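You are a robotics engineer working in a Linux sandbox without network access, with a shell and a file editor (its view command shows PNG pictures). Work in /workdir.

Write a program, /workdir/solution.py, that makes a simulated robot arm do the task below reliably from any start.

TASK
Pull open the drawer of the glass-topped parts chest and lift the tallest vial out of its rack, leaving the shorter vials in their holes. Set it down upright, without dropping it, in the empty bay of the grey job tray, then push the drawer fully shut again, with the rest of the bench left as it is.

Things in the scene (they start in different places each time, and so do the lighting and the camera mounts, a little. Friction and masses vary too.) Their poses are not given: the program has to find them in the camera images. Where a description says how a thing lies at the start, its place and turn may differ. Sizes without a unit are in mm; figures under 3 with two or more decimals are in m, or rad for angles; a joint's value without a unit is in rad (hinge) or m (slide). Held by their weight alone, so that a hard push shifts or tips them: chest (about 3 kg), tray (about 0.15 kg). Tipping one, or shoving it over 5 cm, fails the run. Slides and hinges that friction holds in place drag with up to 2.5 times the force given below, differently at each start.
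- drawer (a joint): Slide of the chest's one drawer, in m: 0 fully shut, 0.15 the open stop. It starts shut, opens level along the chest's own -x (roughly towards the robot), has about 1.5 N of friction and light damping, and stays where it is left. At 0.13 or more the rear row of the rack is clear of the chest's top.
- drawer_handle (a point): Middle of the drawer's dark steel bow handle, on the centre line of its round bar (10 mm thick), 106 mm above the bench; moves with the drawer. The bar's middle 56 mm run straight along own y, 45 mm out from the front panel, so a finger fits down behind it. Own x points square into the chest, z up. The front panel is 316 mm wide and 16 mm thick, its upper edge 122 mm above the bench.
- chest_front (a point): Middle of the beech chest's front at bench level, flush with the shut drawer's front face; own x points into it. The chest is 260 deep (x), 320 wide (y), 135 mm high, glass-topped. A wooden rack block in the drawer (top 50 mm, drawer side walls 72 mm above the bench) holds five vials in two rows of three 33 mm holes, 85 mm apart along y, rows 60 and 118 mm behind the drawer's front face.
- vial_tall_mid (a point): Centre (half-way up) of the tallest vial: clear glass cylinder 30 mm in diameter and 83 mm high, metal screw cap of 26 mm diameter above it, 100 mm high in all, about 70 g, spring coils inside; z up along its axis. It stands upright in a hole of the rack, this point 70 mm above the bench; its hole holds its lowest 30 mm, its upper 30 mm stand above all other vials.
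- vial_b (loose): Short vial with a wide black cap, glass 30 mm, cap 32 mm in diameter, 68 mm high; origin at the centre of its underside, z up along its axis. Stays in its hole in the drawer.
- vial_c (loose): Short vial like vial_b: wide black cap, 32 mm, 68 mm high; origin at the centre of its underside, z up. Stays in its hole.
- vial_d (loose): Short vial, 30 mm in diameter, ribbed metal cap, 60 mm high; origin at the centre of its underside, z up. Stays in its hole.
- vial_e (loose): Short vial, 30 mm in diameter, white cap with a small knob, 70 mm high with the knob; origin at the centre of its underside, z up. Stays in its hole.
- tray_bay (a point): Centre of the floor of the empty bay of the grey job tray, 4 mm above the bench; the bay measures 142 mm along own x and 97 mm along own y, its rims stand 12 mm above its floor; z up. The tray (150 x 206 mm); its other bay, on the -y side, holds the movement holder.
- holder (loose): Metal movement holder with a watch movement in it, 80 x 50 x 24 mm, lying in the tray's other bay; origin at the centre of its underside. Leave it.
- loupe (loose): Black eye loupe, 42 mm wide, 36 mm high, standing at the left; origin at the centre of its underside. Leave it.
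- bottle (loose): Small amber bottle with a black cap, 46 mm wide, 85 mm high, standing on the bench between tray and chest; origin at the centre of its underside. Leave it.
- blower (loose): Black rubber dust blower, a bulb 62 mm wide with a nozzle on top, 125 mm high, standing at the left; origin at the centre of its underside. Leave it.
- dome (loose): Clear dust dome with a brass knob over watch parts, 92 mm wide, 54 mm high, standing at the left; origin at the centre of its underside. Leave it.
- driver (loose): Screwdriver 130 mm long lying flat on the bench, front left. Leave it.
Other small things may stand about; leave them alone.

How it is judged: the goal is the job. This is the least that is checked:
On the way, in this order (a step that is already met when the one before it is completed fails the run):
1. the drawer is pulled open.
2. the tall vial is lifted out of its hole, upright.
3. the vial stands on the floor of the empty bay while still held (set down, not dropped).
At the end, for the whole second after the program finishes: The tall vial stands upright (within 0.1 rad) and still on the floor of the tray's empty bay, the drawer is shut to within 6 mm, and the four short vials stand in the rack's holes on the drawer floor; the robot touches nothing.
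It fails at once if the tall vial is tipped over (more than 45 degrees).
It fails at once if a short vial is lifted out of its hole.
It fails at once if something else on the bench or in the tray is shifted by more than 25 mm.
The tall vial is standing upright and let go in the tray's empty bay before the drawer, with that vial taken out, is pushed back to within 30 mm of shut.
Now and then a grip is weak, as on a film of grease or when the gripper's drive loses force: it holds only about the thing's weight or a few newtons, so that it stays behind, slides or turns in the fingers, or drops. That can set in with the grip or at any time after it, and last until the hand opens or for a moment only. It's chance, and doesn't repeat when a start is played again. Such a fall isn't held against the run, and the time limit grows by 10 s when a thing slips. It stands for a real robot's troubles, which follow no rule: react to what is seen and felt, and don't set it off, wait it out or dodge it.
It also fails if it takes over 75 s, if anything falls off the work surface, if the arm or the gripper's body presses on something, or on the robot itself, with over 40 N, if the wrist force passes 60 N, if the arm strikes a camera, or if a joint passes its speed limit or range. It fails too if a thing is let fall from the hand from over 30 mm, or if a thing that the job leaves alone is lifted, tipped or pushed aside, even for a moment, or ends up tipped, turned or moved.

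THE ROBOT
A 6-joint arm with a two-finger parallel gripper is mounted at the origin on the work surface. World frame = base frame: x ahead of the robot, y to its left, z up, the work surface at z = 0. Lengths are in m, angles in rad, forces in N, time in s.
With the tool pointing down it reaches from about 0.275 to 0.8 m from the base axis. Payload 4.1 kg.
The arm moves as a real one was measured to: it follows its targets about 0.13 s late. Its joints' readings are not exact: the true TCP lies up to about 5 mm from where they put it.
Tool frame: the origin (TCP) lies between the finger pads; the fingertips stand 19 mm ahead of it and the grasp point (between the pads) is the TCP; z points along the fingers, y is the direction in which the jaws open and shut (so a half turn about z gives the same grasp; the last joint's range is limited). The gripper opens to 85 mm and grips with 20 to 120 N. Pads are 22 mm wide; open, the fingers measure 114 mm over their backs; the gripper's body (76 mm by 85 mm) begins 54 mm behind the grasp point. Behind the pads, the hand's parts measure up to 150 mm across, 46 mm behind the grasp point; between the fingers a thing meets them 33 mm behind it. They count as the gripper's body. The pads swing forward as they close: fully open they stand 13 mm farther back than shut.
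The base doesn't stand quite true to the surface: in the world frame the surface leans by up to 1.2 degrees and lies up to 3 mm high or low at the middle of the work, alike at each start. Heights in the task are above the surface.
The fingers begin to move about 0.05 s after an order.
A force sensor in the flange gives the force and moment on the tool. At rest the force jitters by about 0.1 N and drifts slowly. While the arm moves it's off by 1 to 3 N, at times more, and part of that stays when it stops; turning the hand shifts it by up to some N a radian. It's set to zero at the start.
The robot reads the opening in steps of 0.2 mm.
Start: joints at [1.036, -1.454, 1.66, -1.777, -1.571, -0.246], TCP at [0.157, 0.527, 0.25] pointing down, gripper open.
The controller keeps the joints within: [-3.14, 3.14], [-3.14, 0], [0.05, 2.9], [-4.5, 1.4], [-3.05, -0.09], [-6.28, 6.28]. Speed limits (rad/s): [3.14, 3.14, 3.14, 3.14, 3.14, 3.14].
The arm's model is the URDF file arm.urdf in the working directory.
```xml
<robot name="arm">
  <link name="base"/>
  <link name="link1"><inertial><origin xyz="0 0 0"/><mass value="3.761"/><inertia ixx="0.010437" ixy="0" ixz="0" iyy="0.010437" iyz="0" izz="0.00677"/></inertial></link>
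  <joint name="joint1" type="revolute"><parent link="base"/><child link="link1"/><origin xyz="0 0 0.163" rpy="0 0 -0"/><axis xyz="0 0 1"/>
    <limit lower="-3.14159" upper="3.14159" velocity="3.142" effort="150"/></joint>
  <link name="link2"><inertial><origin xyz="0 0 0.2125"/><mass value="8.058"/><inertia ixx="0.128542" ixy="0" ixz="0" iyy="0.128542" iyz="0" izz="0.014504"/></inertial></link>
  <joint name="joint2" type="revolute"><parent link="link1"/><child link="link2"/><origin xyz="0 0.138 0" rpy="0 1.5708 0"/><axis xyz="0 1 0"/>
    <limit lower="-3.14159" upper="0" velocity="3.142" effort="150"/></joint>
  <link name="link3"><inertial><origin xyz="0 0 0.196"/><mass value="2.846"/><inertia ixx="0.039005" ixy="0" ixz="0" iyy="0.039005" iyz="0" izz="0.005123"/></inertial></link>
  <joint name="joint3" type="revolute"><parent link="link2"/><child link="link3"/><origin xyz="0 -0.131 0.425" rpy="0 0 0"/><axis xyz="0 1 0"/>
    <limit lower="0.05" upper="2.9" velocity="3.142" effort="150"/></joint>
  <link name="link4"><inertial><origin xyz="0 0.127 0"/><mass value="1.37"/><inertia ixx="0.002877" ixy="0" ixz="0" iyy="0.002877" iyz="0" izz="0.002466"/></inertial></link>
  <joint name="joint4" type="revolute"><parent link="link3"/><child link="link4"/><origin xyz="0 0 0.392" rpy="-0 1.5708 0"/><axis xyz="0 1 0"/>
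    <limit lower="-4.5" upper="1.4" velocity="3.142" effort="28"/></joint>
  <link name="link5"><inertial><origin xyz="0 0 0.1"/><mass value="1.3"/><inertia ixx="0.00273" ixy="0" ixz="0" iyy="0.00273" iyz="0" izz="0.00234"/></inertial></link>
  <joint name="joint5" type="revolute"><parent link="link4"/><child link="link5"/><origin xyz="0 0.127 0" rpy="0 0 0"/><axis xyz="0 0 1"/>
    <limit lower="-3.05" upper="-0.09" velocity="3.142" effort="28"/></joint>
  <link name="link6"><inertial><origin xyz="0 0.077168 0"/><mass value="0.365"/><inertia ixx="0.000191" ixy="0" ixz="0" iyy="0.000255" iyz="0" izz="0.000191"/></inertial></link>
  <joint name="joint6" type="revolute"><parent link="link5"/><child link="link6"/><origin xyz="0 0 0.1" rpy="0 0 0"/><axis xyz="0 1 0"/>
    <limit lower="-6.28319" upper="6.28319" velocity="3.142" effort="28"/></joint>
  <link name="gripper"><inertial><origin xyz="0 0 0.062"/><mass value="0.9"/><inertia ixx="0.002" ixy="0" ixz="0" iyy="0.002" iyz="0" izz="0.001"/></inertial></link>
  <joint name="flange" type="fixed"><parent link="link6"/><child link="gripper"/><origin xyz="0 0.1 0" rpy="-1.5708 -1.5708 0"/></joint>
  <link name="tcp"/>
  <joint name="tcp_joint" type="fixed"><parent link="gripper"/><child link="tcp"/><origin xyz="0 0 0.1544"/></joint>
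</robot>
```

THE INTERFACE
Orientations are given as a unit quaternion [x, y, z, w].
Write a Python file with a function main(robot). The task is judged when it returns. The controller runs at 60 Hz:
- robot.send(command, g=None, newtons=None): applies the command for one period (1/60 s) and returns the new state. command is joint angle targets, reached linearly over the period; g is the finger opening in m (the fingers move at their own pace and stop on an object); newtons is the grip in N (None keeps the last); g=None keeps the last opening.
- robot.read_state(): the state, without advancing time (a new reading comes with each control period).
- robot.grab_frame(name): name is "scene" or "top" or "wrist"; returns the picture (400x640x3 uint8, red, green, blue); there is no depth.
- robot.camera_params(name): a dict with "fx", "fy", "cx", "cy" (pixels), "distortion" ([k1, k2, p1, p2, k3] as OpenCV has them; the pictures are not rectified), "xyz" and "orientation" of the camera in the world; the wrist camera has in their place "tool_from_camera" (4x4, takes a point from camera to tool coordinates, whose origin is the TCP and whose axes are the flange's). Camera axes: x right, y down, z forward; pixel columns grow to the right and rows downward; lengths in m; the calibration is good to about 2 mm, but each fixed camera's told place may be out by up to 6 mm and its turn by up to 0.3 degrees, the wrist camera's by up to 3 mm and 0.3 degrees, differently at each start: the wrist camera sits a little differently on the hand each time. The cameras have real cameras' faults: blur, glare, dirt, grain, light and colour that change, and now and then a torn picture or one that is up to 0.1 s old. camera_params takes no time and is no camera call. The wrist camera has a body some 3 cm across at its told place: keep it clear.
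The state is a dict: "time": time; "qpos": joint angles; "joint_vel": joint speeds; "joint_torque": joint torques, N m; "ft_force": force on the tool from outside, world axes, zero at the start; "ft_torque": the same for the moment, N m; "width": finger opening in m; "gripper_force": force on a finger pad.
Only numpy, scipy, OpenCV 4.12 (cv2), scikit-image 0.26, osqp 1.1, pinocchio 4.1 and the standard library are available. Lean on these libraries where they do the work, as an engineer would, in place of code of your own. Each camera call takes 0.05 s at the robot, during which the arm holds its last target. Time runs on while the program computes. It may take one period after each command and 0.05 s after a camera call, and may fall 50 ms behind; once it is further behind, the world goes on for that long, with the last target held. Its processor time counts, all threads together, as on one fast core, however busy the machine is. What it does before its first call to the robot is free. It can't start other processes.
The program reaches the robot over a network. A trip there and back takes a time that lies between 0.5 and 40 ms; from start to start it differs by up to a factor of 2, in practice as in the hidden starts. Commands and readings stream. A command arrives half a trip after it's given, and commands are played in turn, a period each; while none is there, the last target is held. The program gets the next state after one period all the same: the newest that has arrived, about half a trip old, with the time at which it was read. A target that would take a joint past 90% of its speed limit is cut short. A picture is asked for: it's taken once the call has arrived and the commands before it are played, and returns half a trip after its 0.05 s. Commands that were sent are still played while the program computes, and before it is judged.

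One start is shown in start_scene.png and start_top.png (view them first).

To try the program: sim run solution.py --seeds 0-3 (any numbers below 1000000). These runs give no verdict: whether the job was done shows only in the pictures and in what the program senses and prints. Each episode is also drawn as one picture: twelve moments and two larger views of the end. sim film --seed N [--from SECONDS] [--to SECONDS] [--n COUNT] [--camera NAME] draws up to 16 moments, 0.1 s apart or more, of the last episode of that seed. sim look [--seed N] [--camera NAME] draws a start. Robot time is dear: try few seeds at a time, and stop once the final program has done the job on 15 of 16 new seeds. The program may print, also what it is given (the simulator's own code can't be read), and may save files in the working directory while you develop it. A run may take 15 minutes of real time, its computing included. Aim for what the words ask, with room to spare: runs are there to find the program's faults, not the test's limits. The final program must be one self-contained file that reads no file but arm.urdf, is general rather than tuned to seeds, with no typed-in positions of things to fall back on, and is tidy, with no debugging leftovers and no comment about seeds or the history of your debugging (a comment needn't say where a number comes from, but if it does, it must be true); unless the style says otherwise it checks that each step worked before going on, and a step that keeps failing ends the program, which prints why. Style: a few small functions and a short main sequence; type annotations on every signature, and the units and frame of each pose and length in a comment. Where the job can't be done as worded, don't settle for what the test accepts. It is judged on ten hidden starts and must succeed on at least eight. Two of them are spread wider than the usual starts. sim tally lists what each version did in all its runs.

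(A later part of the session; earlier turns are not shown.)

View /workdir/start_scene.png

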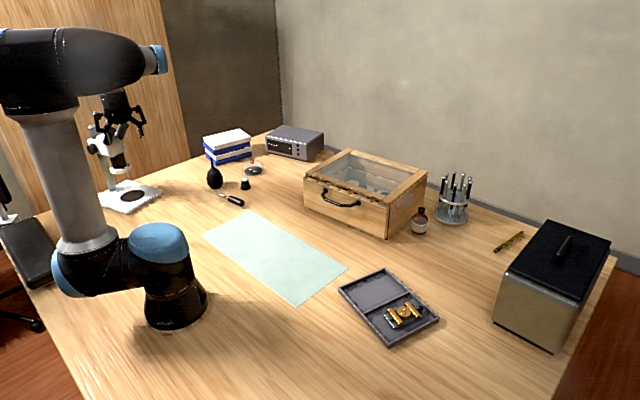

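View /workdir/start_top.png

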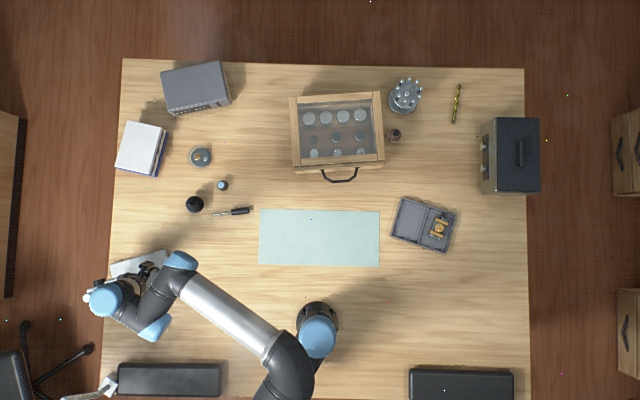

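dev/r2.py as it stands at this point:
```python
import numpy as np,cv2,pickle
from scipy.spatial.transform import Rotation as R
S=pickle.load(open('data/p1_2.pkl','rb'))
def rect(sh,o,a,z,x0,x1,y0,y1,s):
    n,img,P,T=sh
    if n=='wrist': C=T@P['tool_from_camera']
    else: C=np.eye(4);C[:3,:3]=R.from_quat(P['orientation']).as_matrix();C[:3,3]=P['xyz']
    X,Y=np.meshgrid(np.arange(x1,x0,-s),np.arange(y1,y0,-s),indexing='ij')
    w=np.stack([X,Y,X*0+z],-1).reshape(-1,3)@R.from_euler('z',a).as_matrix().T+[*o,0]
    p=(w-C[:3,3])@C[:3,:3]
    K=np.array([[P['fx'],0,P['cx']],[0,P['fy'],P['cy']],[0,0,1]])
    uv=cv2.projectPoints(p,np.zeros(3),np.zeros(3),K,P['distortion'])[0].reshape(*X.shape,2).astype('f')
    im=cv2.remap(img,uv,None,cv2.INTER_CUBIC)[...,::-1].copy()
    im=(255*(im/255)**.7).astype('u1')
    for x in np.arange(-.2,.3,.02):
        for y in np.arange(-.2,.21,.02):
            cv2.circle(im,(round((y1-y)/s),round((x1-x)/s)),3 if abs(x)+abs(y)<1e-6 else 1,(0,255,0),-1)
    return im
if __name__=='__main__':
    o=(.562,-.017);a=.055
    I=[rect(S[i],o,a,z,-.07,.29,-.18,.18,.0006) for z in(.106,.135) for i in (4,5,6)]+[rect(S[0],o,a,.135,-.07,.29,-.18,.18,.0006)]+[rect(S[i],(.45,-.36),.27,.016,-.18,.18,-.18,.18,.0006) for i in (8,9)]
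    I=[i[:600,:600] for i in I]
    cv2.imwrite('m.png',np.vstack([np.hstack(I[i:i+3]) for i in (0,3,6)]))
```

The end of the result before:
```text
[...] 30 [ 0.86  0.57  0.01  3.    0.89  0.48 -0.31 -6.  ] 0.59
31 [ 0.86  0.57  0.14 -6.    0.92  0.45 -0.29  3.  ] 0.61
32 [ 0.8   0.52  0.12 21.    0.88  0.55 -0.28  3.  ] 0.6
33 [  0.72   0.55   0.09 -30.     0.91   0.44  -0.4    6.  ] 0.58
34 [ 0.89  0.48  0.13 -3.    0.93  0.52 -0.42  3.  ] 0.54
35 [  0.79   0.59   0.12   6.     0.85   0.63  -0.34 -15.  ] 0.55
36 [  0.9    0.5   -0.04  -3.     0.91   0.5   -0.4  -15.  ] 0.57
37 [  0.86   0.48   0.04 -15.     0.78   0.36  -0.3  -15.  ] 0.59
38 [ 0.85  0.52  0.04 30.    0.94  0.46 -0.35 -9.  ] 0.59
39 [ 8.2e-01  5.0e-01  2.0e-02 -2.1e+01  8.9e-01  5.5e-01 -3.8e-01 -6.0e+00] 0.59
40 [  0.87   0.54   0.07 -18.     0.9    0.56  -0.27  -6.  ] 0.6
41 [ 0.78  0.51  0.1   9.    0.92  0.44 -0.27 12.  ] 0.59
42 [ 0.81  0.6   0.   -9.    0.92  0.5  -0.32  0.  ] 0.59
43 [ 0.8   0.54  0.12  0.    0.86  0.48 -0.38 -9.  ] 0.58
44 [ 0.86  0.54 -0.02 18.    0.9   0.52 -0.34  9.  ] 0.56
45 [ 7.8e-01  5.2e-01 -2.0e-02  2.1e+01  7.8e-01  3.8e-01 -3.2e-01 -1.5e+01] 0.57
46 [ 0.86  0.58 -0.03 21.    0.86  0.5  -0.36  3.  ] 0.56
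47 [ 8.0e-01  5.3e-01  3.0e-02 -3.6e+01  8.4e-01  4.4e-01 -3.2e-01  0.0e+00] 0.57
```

```bash
cd /workdir; cat > dev/mid.py <<'E'

def edge_pixels(view, edges, pose, reach):
    points, normals = apply(pose, edges[:, 0]), edges[:, 1] @ pose[:3, :3].T
    offsets = np.arange(-reach, reach, 0.0002)
    probes = points[:, None] + offsets[:, None] * normals[:, None]
    half = 0.0008 * normals[:, None]
    rise = view.sample(probes + half) - view.sample(probes - half)
    seen = rise.max(axis=1) > 0.06
    found = probes[seen, rise[seen].argmax(axis=1)]
    pixels = view.project(found)
    along = view.project(found + 0.001 * np.cross(UP, normals[seen])) - pixels
    across = along[:, ::-1] * [1, -1] / np.linalg.norm(along, axis=1, keepdims=True)
    return edges[seen, 0], pixels, across

def refine(views, edges, guess):
    def unpack(x):
        return guess @ make_pose(x[:3], x[3], x[4:6]), [replace(v, pose=v.pose @ make_pose(x[6:])) for v in views]
    spread = np.array([0.02, 0.02, 0.01, 0.05, 0.005, 0.005, 0.001, 0.001, 0.0003])
    def misfit(x):
        pose, moved = unpack(x)
        return np.concatenate([x / spread] + [((v.project(apply(pose, p)) - px) * n).sum(1) for v, (p, px, n) in zip(moved, matches)])
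    x = np.zeros(9)
    for reach in (0.008, 0.004, 0.002):
        pose, moved = unpack(x)
        matches = [edge_pixels(v, edges, pose, reach) for v in moved]
        fit = least_squares(misfit, x, loss="cauchy", f_scale=250 * reach, x_scale=spread, max_nfev=12)
        x = fit.x
    print('fit',np.round(x*1000,1),(abs(fit.fun)<1).sum(),len(fit.fun))
    return unpack(x)[0], x[6:]

class Arm:
    def __init__(self, robot):
        self.model = pin.buildModelFromUrdf("arm.urdf")
        self.data, self.frame = self.model.createData(), self.model.getFrameId("tcp")
        self.robot, self.state = robot, robot.read_state()
        self.joints = np.array(self.state["qpos"])
        self.xyz, self.yaw = self.tcp()[:3, 3], yaw_of(self.tcp())
        self.camera_shift = np.zeros(3)

    def forward(self, joints):
        pin.framesForwardKinematics(self.model, self.data, joints)
        return self.data.oMf[self.frame].copy()

    def tcp(self):
        return self.forward(np.array(self.state["qpos"])).homogeneous

    def step(self, xyz, yaw):
        goal = pin.SE3(make_pose(xyz, yaw, (np.pi, 0)))
        for _ in range(3):
            error = pin.log6(self.forward(self.joints).actInv(goal)).vector
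            self.joints = self.joints + np.linalg.solve(pin.computeFrameJacobian(self.model, self.data, self.joints, self.frame), error)
        self.xyz, self.yaw = xyz, yaw
        self.state = self.robot.send(self.joints)

    def wait(self, seconds):
        for _ in range(round(seconds * 60)):
            self.state = self.robot.send(self.joints)

    def fingers(self, opening, newtons=None):
        self.state = self.robot.send(self.joints, opening, newtons)

    def move(self, xyz, yaw=None, speed=0.5):
        start, start_yaw = self.xyz, self.yaw
        turn = 0.0 if yaw is None else yaw - start_yaw
        distance = np.linalg.norm(xyz - start)
        seconds = max(1.9 * distance / speed, np.sqrt(5.8 * distance / 1.5), 1.9 * abs(turn) / 2.0, 0.2)
        for u in np.linspace(0, 1, int(seconds * 60) + 1)[1:]:
            share = u ** 3 * (10 - 15 * u + 6 * u * u)
            self.step(start + share * (xyz - start), start_yaw + share * turn)

    def look(self, name="wrist"):
        self.wait(0.35)
        frames = [self.robot.grab_frame(name) for _ in range(2)]
        self.state = self.robot.read_state()
        v = make_view(frames, self.robot.camera_params(name), self.tcp())
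        if name=='wrist': v.pose = v.pose @ make_pose(self.camera_shift)
        LOG['views'].append((name,self.state['time'],np.mean(frames,0).astype('u1'),v.matrix,v.distortion,v.pose))
        return v

LOG={'views':[],'s':[]}
class Tap:
    def __init__(s,r): s.r=r
    def __getattr__(s,n): return getattr(s.r,n)
    def send(s,q,*a):
        st=s.r.send(q,*a);LOG['s'].append((q.copy(),st));return st
def main(robot):
    import pickle,os
    try: job(Tap(robot))
    finally: pickle.dump(LOG,open(f'data/a_{len(os.listdir("data"))}.pkl','wb'))

def job(robot):
    arm = Arm(robot)
    top = arm.look("top")
    _, chest = search(top, CHEST_EDGES, (.5, 0), .65, .005, np.radians(np.arange(-75, 76, 3)))
    _, tray = search(top, TRAY_EDGES, (.5, 0), .65, .005, np.radians(np.arange(-90, 90, 3)))
    arm.move(arm.xyz + 0.1 * UP)
    yaw = yaw_of(chest)
    arm.move(apply(chest, [0.0, 0, 0.33]), yaw+np.pi/2); a = arm.look()
    arm.move(apply(chest, [-0.02, 0, 0.33]), yaw); b = arm.look()
    sc, chest = search(b, CHEST_EDGES, apply(chest, CHEST_EDGES[:, 0].mean(0)), 0.03, 0.002, yaw + np.radians(np.arange(-5, 6)))
    chest, arm.camera_shift = refine([a, b], CHEST_EDGES, chest)
    print(sc, chest[:3, 3], yaw_of(chest), arm.state['time']); LOG['chest']=chest
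    yaw = yaw_of(chest)
    arm.fingers(0.026, 60)
    arm.move(apply(chest, [-0.045, 0, 0.17]), yaw + np.pi / 2); arm.look()
    arm.move(apply(chest, [-0.045, 0, 0.109]), speed=0.15); arm.look()
    arm.move(apply(chest, [-0.045 - 0.008 - 0.142, 0, 0.109]), speed=0.12); arm.look()
    arm.move(apply(chest, [-0.045 - 0.142, 0, 0.109]))
    arm.move(apply(chest, [-0.045 - 0.142, 0, 0.18]))
    arm.fingers(0.06)
    arm.move(apply(chest, [-0.10, -0.02, 0.33])); a = arm.look()
    arm.move(apply(chest, [-0.13, 0, 0.33]), yaw); b = arm.look()
    drawer,_ = refine([a,b], HANDLE_EDGES, chest @ make_pose([-.142,0,0])); LOG['drawer']=drawer
    arm.move(apply(chest, [-0.11, 0.04, 0.22]), yaw); arm.look()
    arm.move(apply(chest, [-0.11, -0.07, 0.22]), yaw); arm.look()
    arm.move(apply(tray, [-0.03, 0, 0.26])); LOG['tray']=tray; arm.look()
    arm.fingers(0.026, 60)
    arm.move(apply(chest, [-0.045-.142, 0, 0.18]), yaw + np.pi / 2)
    arm.move(apply(chest, [-0.045-.142, 0, 0.109]), speed=0.15)
    arm.move(apply(chest, [-0.045+.008-.008, 0, 0.109]), speed=0.12)
    for i in range(80): arm.step(arm.xyz+chest[:3,0]*.008/60, arm.yaw)
    arm.look()
    arm.move(apply(chest, [-0.045, 0, 0.109]))
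    arm.move(apply(chest, [-0.045, 0, 0.18]))
    arm.move(apply(chest, [0.0, 0, 0.33])); a = arm.look()
    refine([a], HANDLE_EDGES, chest);refine([a], WINDOW_EDGES, chest)
E
cat dev/head.py dev/mid.py > dev/p2.py; sim run dev/p2.py --seeds 0; sim run dev/p2.py --seeds 9;  ls data
```

```text
seed 0: ran (31.5 s, 0.83 s of it while the program computed)
  peaks (forces smoothed over 0.04 s; joint_speed as a share of its limit): {'wrist_N': 4.35, 'joint_speed': 0.64}
  printed:
    fit [ -1.8  -2.1  -7.1  48.7  -0.3 -10.6  -0.4  -5.   -0. ] 365 386
    0.3618808686733246 [ 0.58948052  0.01807111 -0.00706194] -0.5446974682435297 6.725
    fit [-1.6 -0.2  5.8  4.5  0.   0.7  0.   0.9  0. ] 185 185
    fit [ 0.8  0.6  3.   3.4 -0.2  0.2 -0.  -0.   0. ] 97 97
    fit [ 0.3 -6.8 -0.8 -1.7  0.4  0.3 -0.  -0.  -0. ] 104 120
seed 0 drawn, picture: /workdir/pics/film_4_0.png
1 run
seed 9: ran (30.72 s, 0.85 s of it while the program computed)
  peaks (forces smoothed over 0.04 s; joint_speed as a share of its limit): {'wrist_N': 7.71, 'joint_speed': 0.63}
  printed:
    fit [ -2.6   2.5  -3.7 -78.   10.4 -41.8  -1.6  -1.7  -0. ] 337 373
    0.3609016537666321 [ 0.50049779 -0.08444549 -0.00369346] 0.2536181121597646 6.8833
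    fit [-1.5  0.3  6.6 -0.1  0.1  1.7 -0.3  0.3  0. ] 185 185
    fit [ 1.1  0.2  0.7 -2.4 -0.1  0.2 -0.  -0.   0. ] 97 97
    fit [  0.  -11.9  -0.2  -2.2   0.2  -0.1  -0.   -0.   -0. ] 79 86
seed 9 drawn, picture: /workdir/pics/film_5_9.png
1 run
a_3.pkl
a_4.pkl
p0_0.pkl
p0_1.pkl
p1_2.pkl
```

```bash
cd /workdir; cat > dev/v.py <<'E'
exec(open('dev/head.py').read())
import pickle,sys
I=[]
for f in sys.argv[1:]:
    L=pickle.load(open(f,'rb'))
    for k,(n,t,im,K,d,T) in enumerate(L['views'][1:13]):
        v=View(im,K,d,T);im=im[...,::-1].copy()
        if k<3:
          for u in v.project(apply(L['chest'],CHEST_EDGES[:,0])):cv2.circle(im,tuple(np.rint(u).astype(int).tolist()),1,(0,0,255),-1)
        if k not in(4,10,11) :I.append(im)
cv2.imwrite('m.png',np.vstack([np.hstack(I[i:i+3]) for i in range(0,len(I),3)]))
E
python3 dev/v.py data/a_3.pkl data/a_4.pkl; python3 -c "import matplotlib"
```

View /workdir/m.png

```text
Traceback (most recent call last):
  File "<string>", line 1, in <module>
    import matplotlib
ModuleNotFoundError: No module named 'matplotlib'
```

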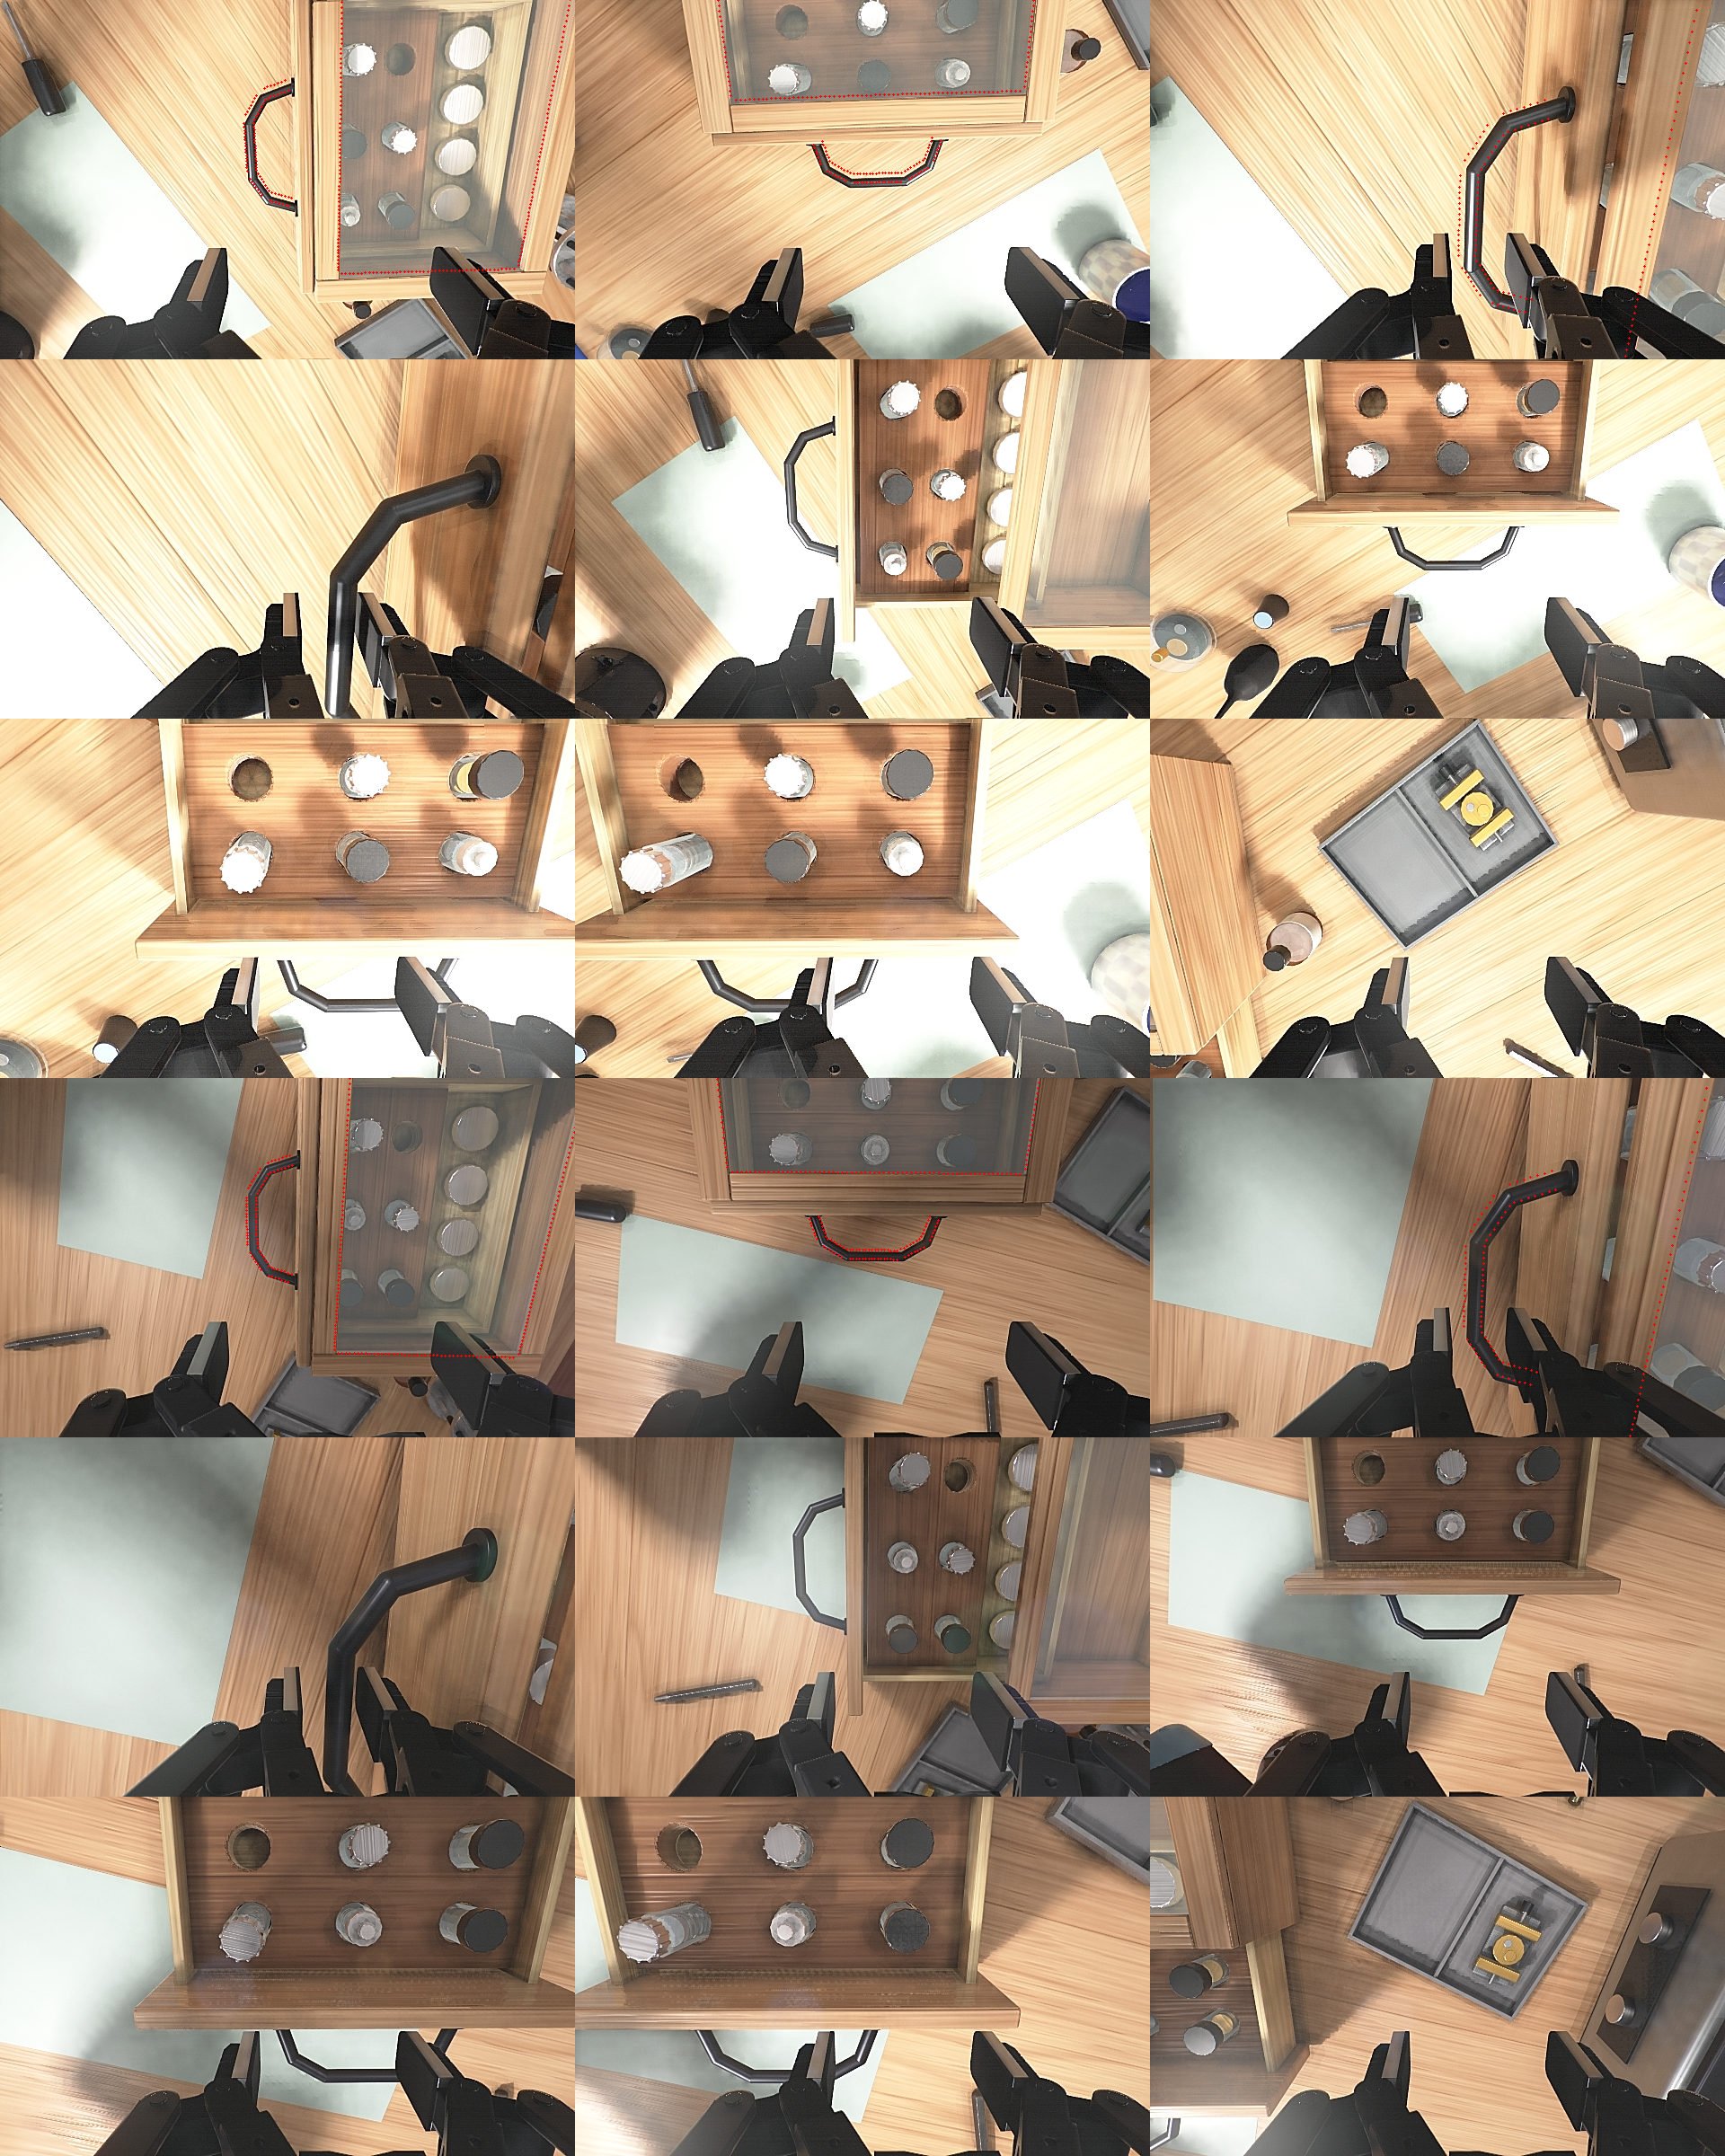

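```bash
cd /workdir; cat > dev/cal.py <<'E'
exec(open('dev/head.py').read());exec(open('dev/mid.py').read())
import pickle
np.set_printoptions(suppress=True,precision=1,linewidth=150)
sets=[]
S=pickle.load(open('data/p1_2.pkl','rb'))
sets.append(([make_view([s[1]],s[2],s[3]) for s in S[3:7]],make_pose([.536,-.028,0],.055)))
for f,sh in(('a_3',(-.4,-5,0)),('a_4',(-1.6,-1.7,0))):
    L=pickle.load(open(f'data/{f}.pkl','rb'));V=[]
    for k in(1,2,3,4,-1):
        n,t,im,K,d,T=L['views'][k];V.append(View(im[:255].astype('f'),K,d,T@make_pose(-np.array(sh)/1e3*(k not in(1,2)))))
    sets.append((V,make_pose([*L['chest'][:2,3],0],yaw_of(L['chest']))))
def ol(c,z,o,n):
    E=[];path=np.array([(x,y,z) for x,y in c])
    for a,b in zip(path,path[1:]):
        nn=np.cross(b-a,UP)/np.linalg.norm(b-a);E+=[(p+o*nn,nn) for p in np.linspace(a,b,n)[1:-1]]
    return E
def model(s):
    s=s/1e3;B=[(-.004,s[0]),(s[1],s[2]),(-.045,.028)];B+=[(x,-y) for x,y in B[::-1]]
    x0,x1,h,z=s[3:7]
    return np.array(ol(B,.106,s[7],12)+ol(B[::-1],.106,s[7],12)+ol([(x0,-h),(x1,-h),(x1,h),(x0,h),(x0,-h)],z,0,50))
for use in ([0],[1],[2],[0,1,2]):
  x=np.r_[62,-30,53,43,234,133,135,5,np.zeros(9*len(use))]
  def un(x,i):
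    y=x[8+9*i:17+9*i]/1e3;V,g=sets[use[i]]
    return g@make_pose(y[:3],y[3],y[4:6]),[replace(v,pose=v.pose@make_pose(y[6:])) for v in V]
  for reach in(.008,.005,.003,.002):
    E=model(x[:8]);M=[]
    for i in range(len(use)):
        T,V=un(x,i);m=[]
        for v in V:
            p,px,n=edge_pixels(v,E,T,reach);m.append(([int(np.argmin(abs(E[:,0]-q).sum(1))) for q in p],px,n))
        M.append(m)
    def f(x):
        E=model(x[:8]);r=[x[8:]/20]
        for i in range(len(use)):
            T,V=un(x,i);r+=[((v.project(apply(T,E[k,0]))-px)*n).sum(1) for v,(k,px,n) in zip(V,M[i])]
        return np.concatenate(r)
    r=least_squares(f,x,loss='cauchy',f_scale=250*reach,max_nfev=15);x=r.x
  print(x[:8],np.median(abs(r.fun)),(abs(r.fun)<1).mean());print(x[8:].reshape(-1,9))
E
python3 dev/cal.py
cat > dev/f.py <<'E'
exec(open('dev/base.py').read());import sys
np.set_printoptions(suppress=True,precision=1,linewidth=150)
def plot(L,t0=0,t1=99,out='m.png'):
    C=L['chest'];S=[s for s in L['s'] if t0<s[1]['time']<t1];t=np.array([s['time'] for q,s in S])
    p=(np.array([fk(s['qpos'])[:3,3] for q,s in S])-C[:3,3])@C[:3,:3];c=(np.array([fk(q)[:3,3] for q,s in S])-C[:3,3])@C[:3,:3]
    f=np.array([s['ft_force'] for q,s in S])@C[:3,:3];w=np.array([[s['width']*1e3,s['gripper_force']] for q,s in S])
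    I=[]
    for y,lo,hi,st in((p*1e3,-400,400,100),((p-c)*1e3,-3,3,1),(f,-8,8,2),(w,0,100,10)):
        im=np.full((300,1800,3),255,'u1');X=(t-t[0])/(t[-1]-t[0])*1799
        for g in np.arange(lo,hi,st):Y=int(299*(hi-g)/(hi-lo));im[Y]=200;cv2.putText(im,str(g),(0,Y),0,.4,(0,0,0))
        for g in range(int(t[0])+1,int(t[-1])+1):x=int((g-t[0])/(t[-1]-t[0])*1799);im[:,x]=220;cv2.putText(im,str(g),(x,12),0,.4,(0,0,0))
        for k in range(y.shape[1]):cv2.polylines(im,[np.c_[X,np.clip(299*(hi-y[:,k])/(hi-lo),-5,305)].astype('i')],False,[(0,0,255),(0,160,0),(255,0,0)][k])
        I.append(im)
    cv2.imwrite(out,np.vstack(I))
if __name__=='__main__':plot(pickle.load(open(sys.argv[1],'rb')),*map(float,sys.argv[2:]))
E
python3 dev/f.py data/a_4.pkl
```

View /workdir/m.png

```text
[ 60.9 -30.   52.2  40.7 209.7 133.9 134.1   5. ] 0.24756670138705333 0.9293103448275862
[[ 2.6  1.3  1.   5.1 16.5  1.6  2.  -2.8 -0. ]]
[ 60.3 -30.1  51.7  38.6 228.8 132.4 134.8   4.8] 0.22327759537261438 0.9280125195618153
[[-1.8  0.6  2.9 -0.6  1.2 24.5 -0.1 -3.2  2.3]]
[ 60.3 -30.1  51.6  39.9 232.5 132.8 131.9   4.8] 0.23476330163242298 0.9248
[[ -1.5   1.1   2.6   2.1  18.8 -15.1  -1.5  -0.9   2.4]]
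[ 60.5 -30.   51.8  39.6 228.5 132.9 133.5   4.9] 0.25167938315262184 0.9154175588865097
[[ 1.8  2.2  2.6  6.1 21.8 13.9  2.1 -2.6  1.1]
 [-0.5  0.5  2.3 -1.   0.2  9.6 -0.2 -3.4  1.7]
 [-2.7  0.8  2.1  2.7 16.5 -3.2 -1.5 -0.9  1.9]]
```

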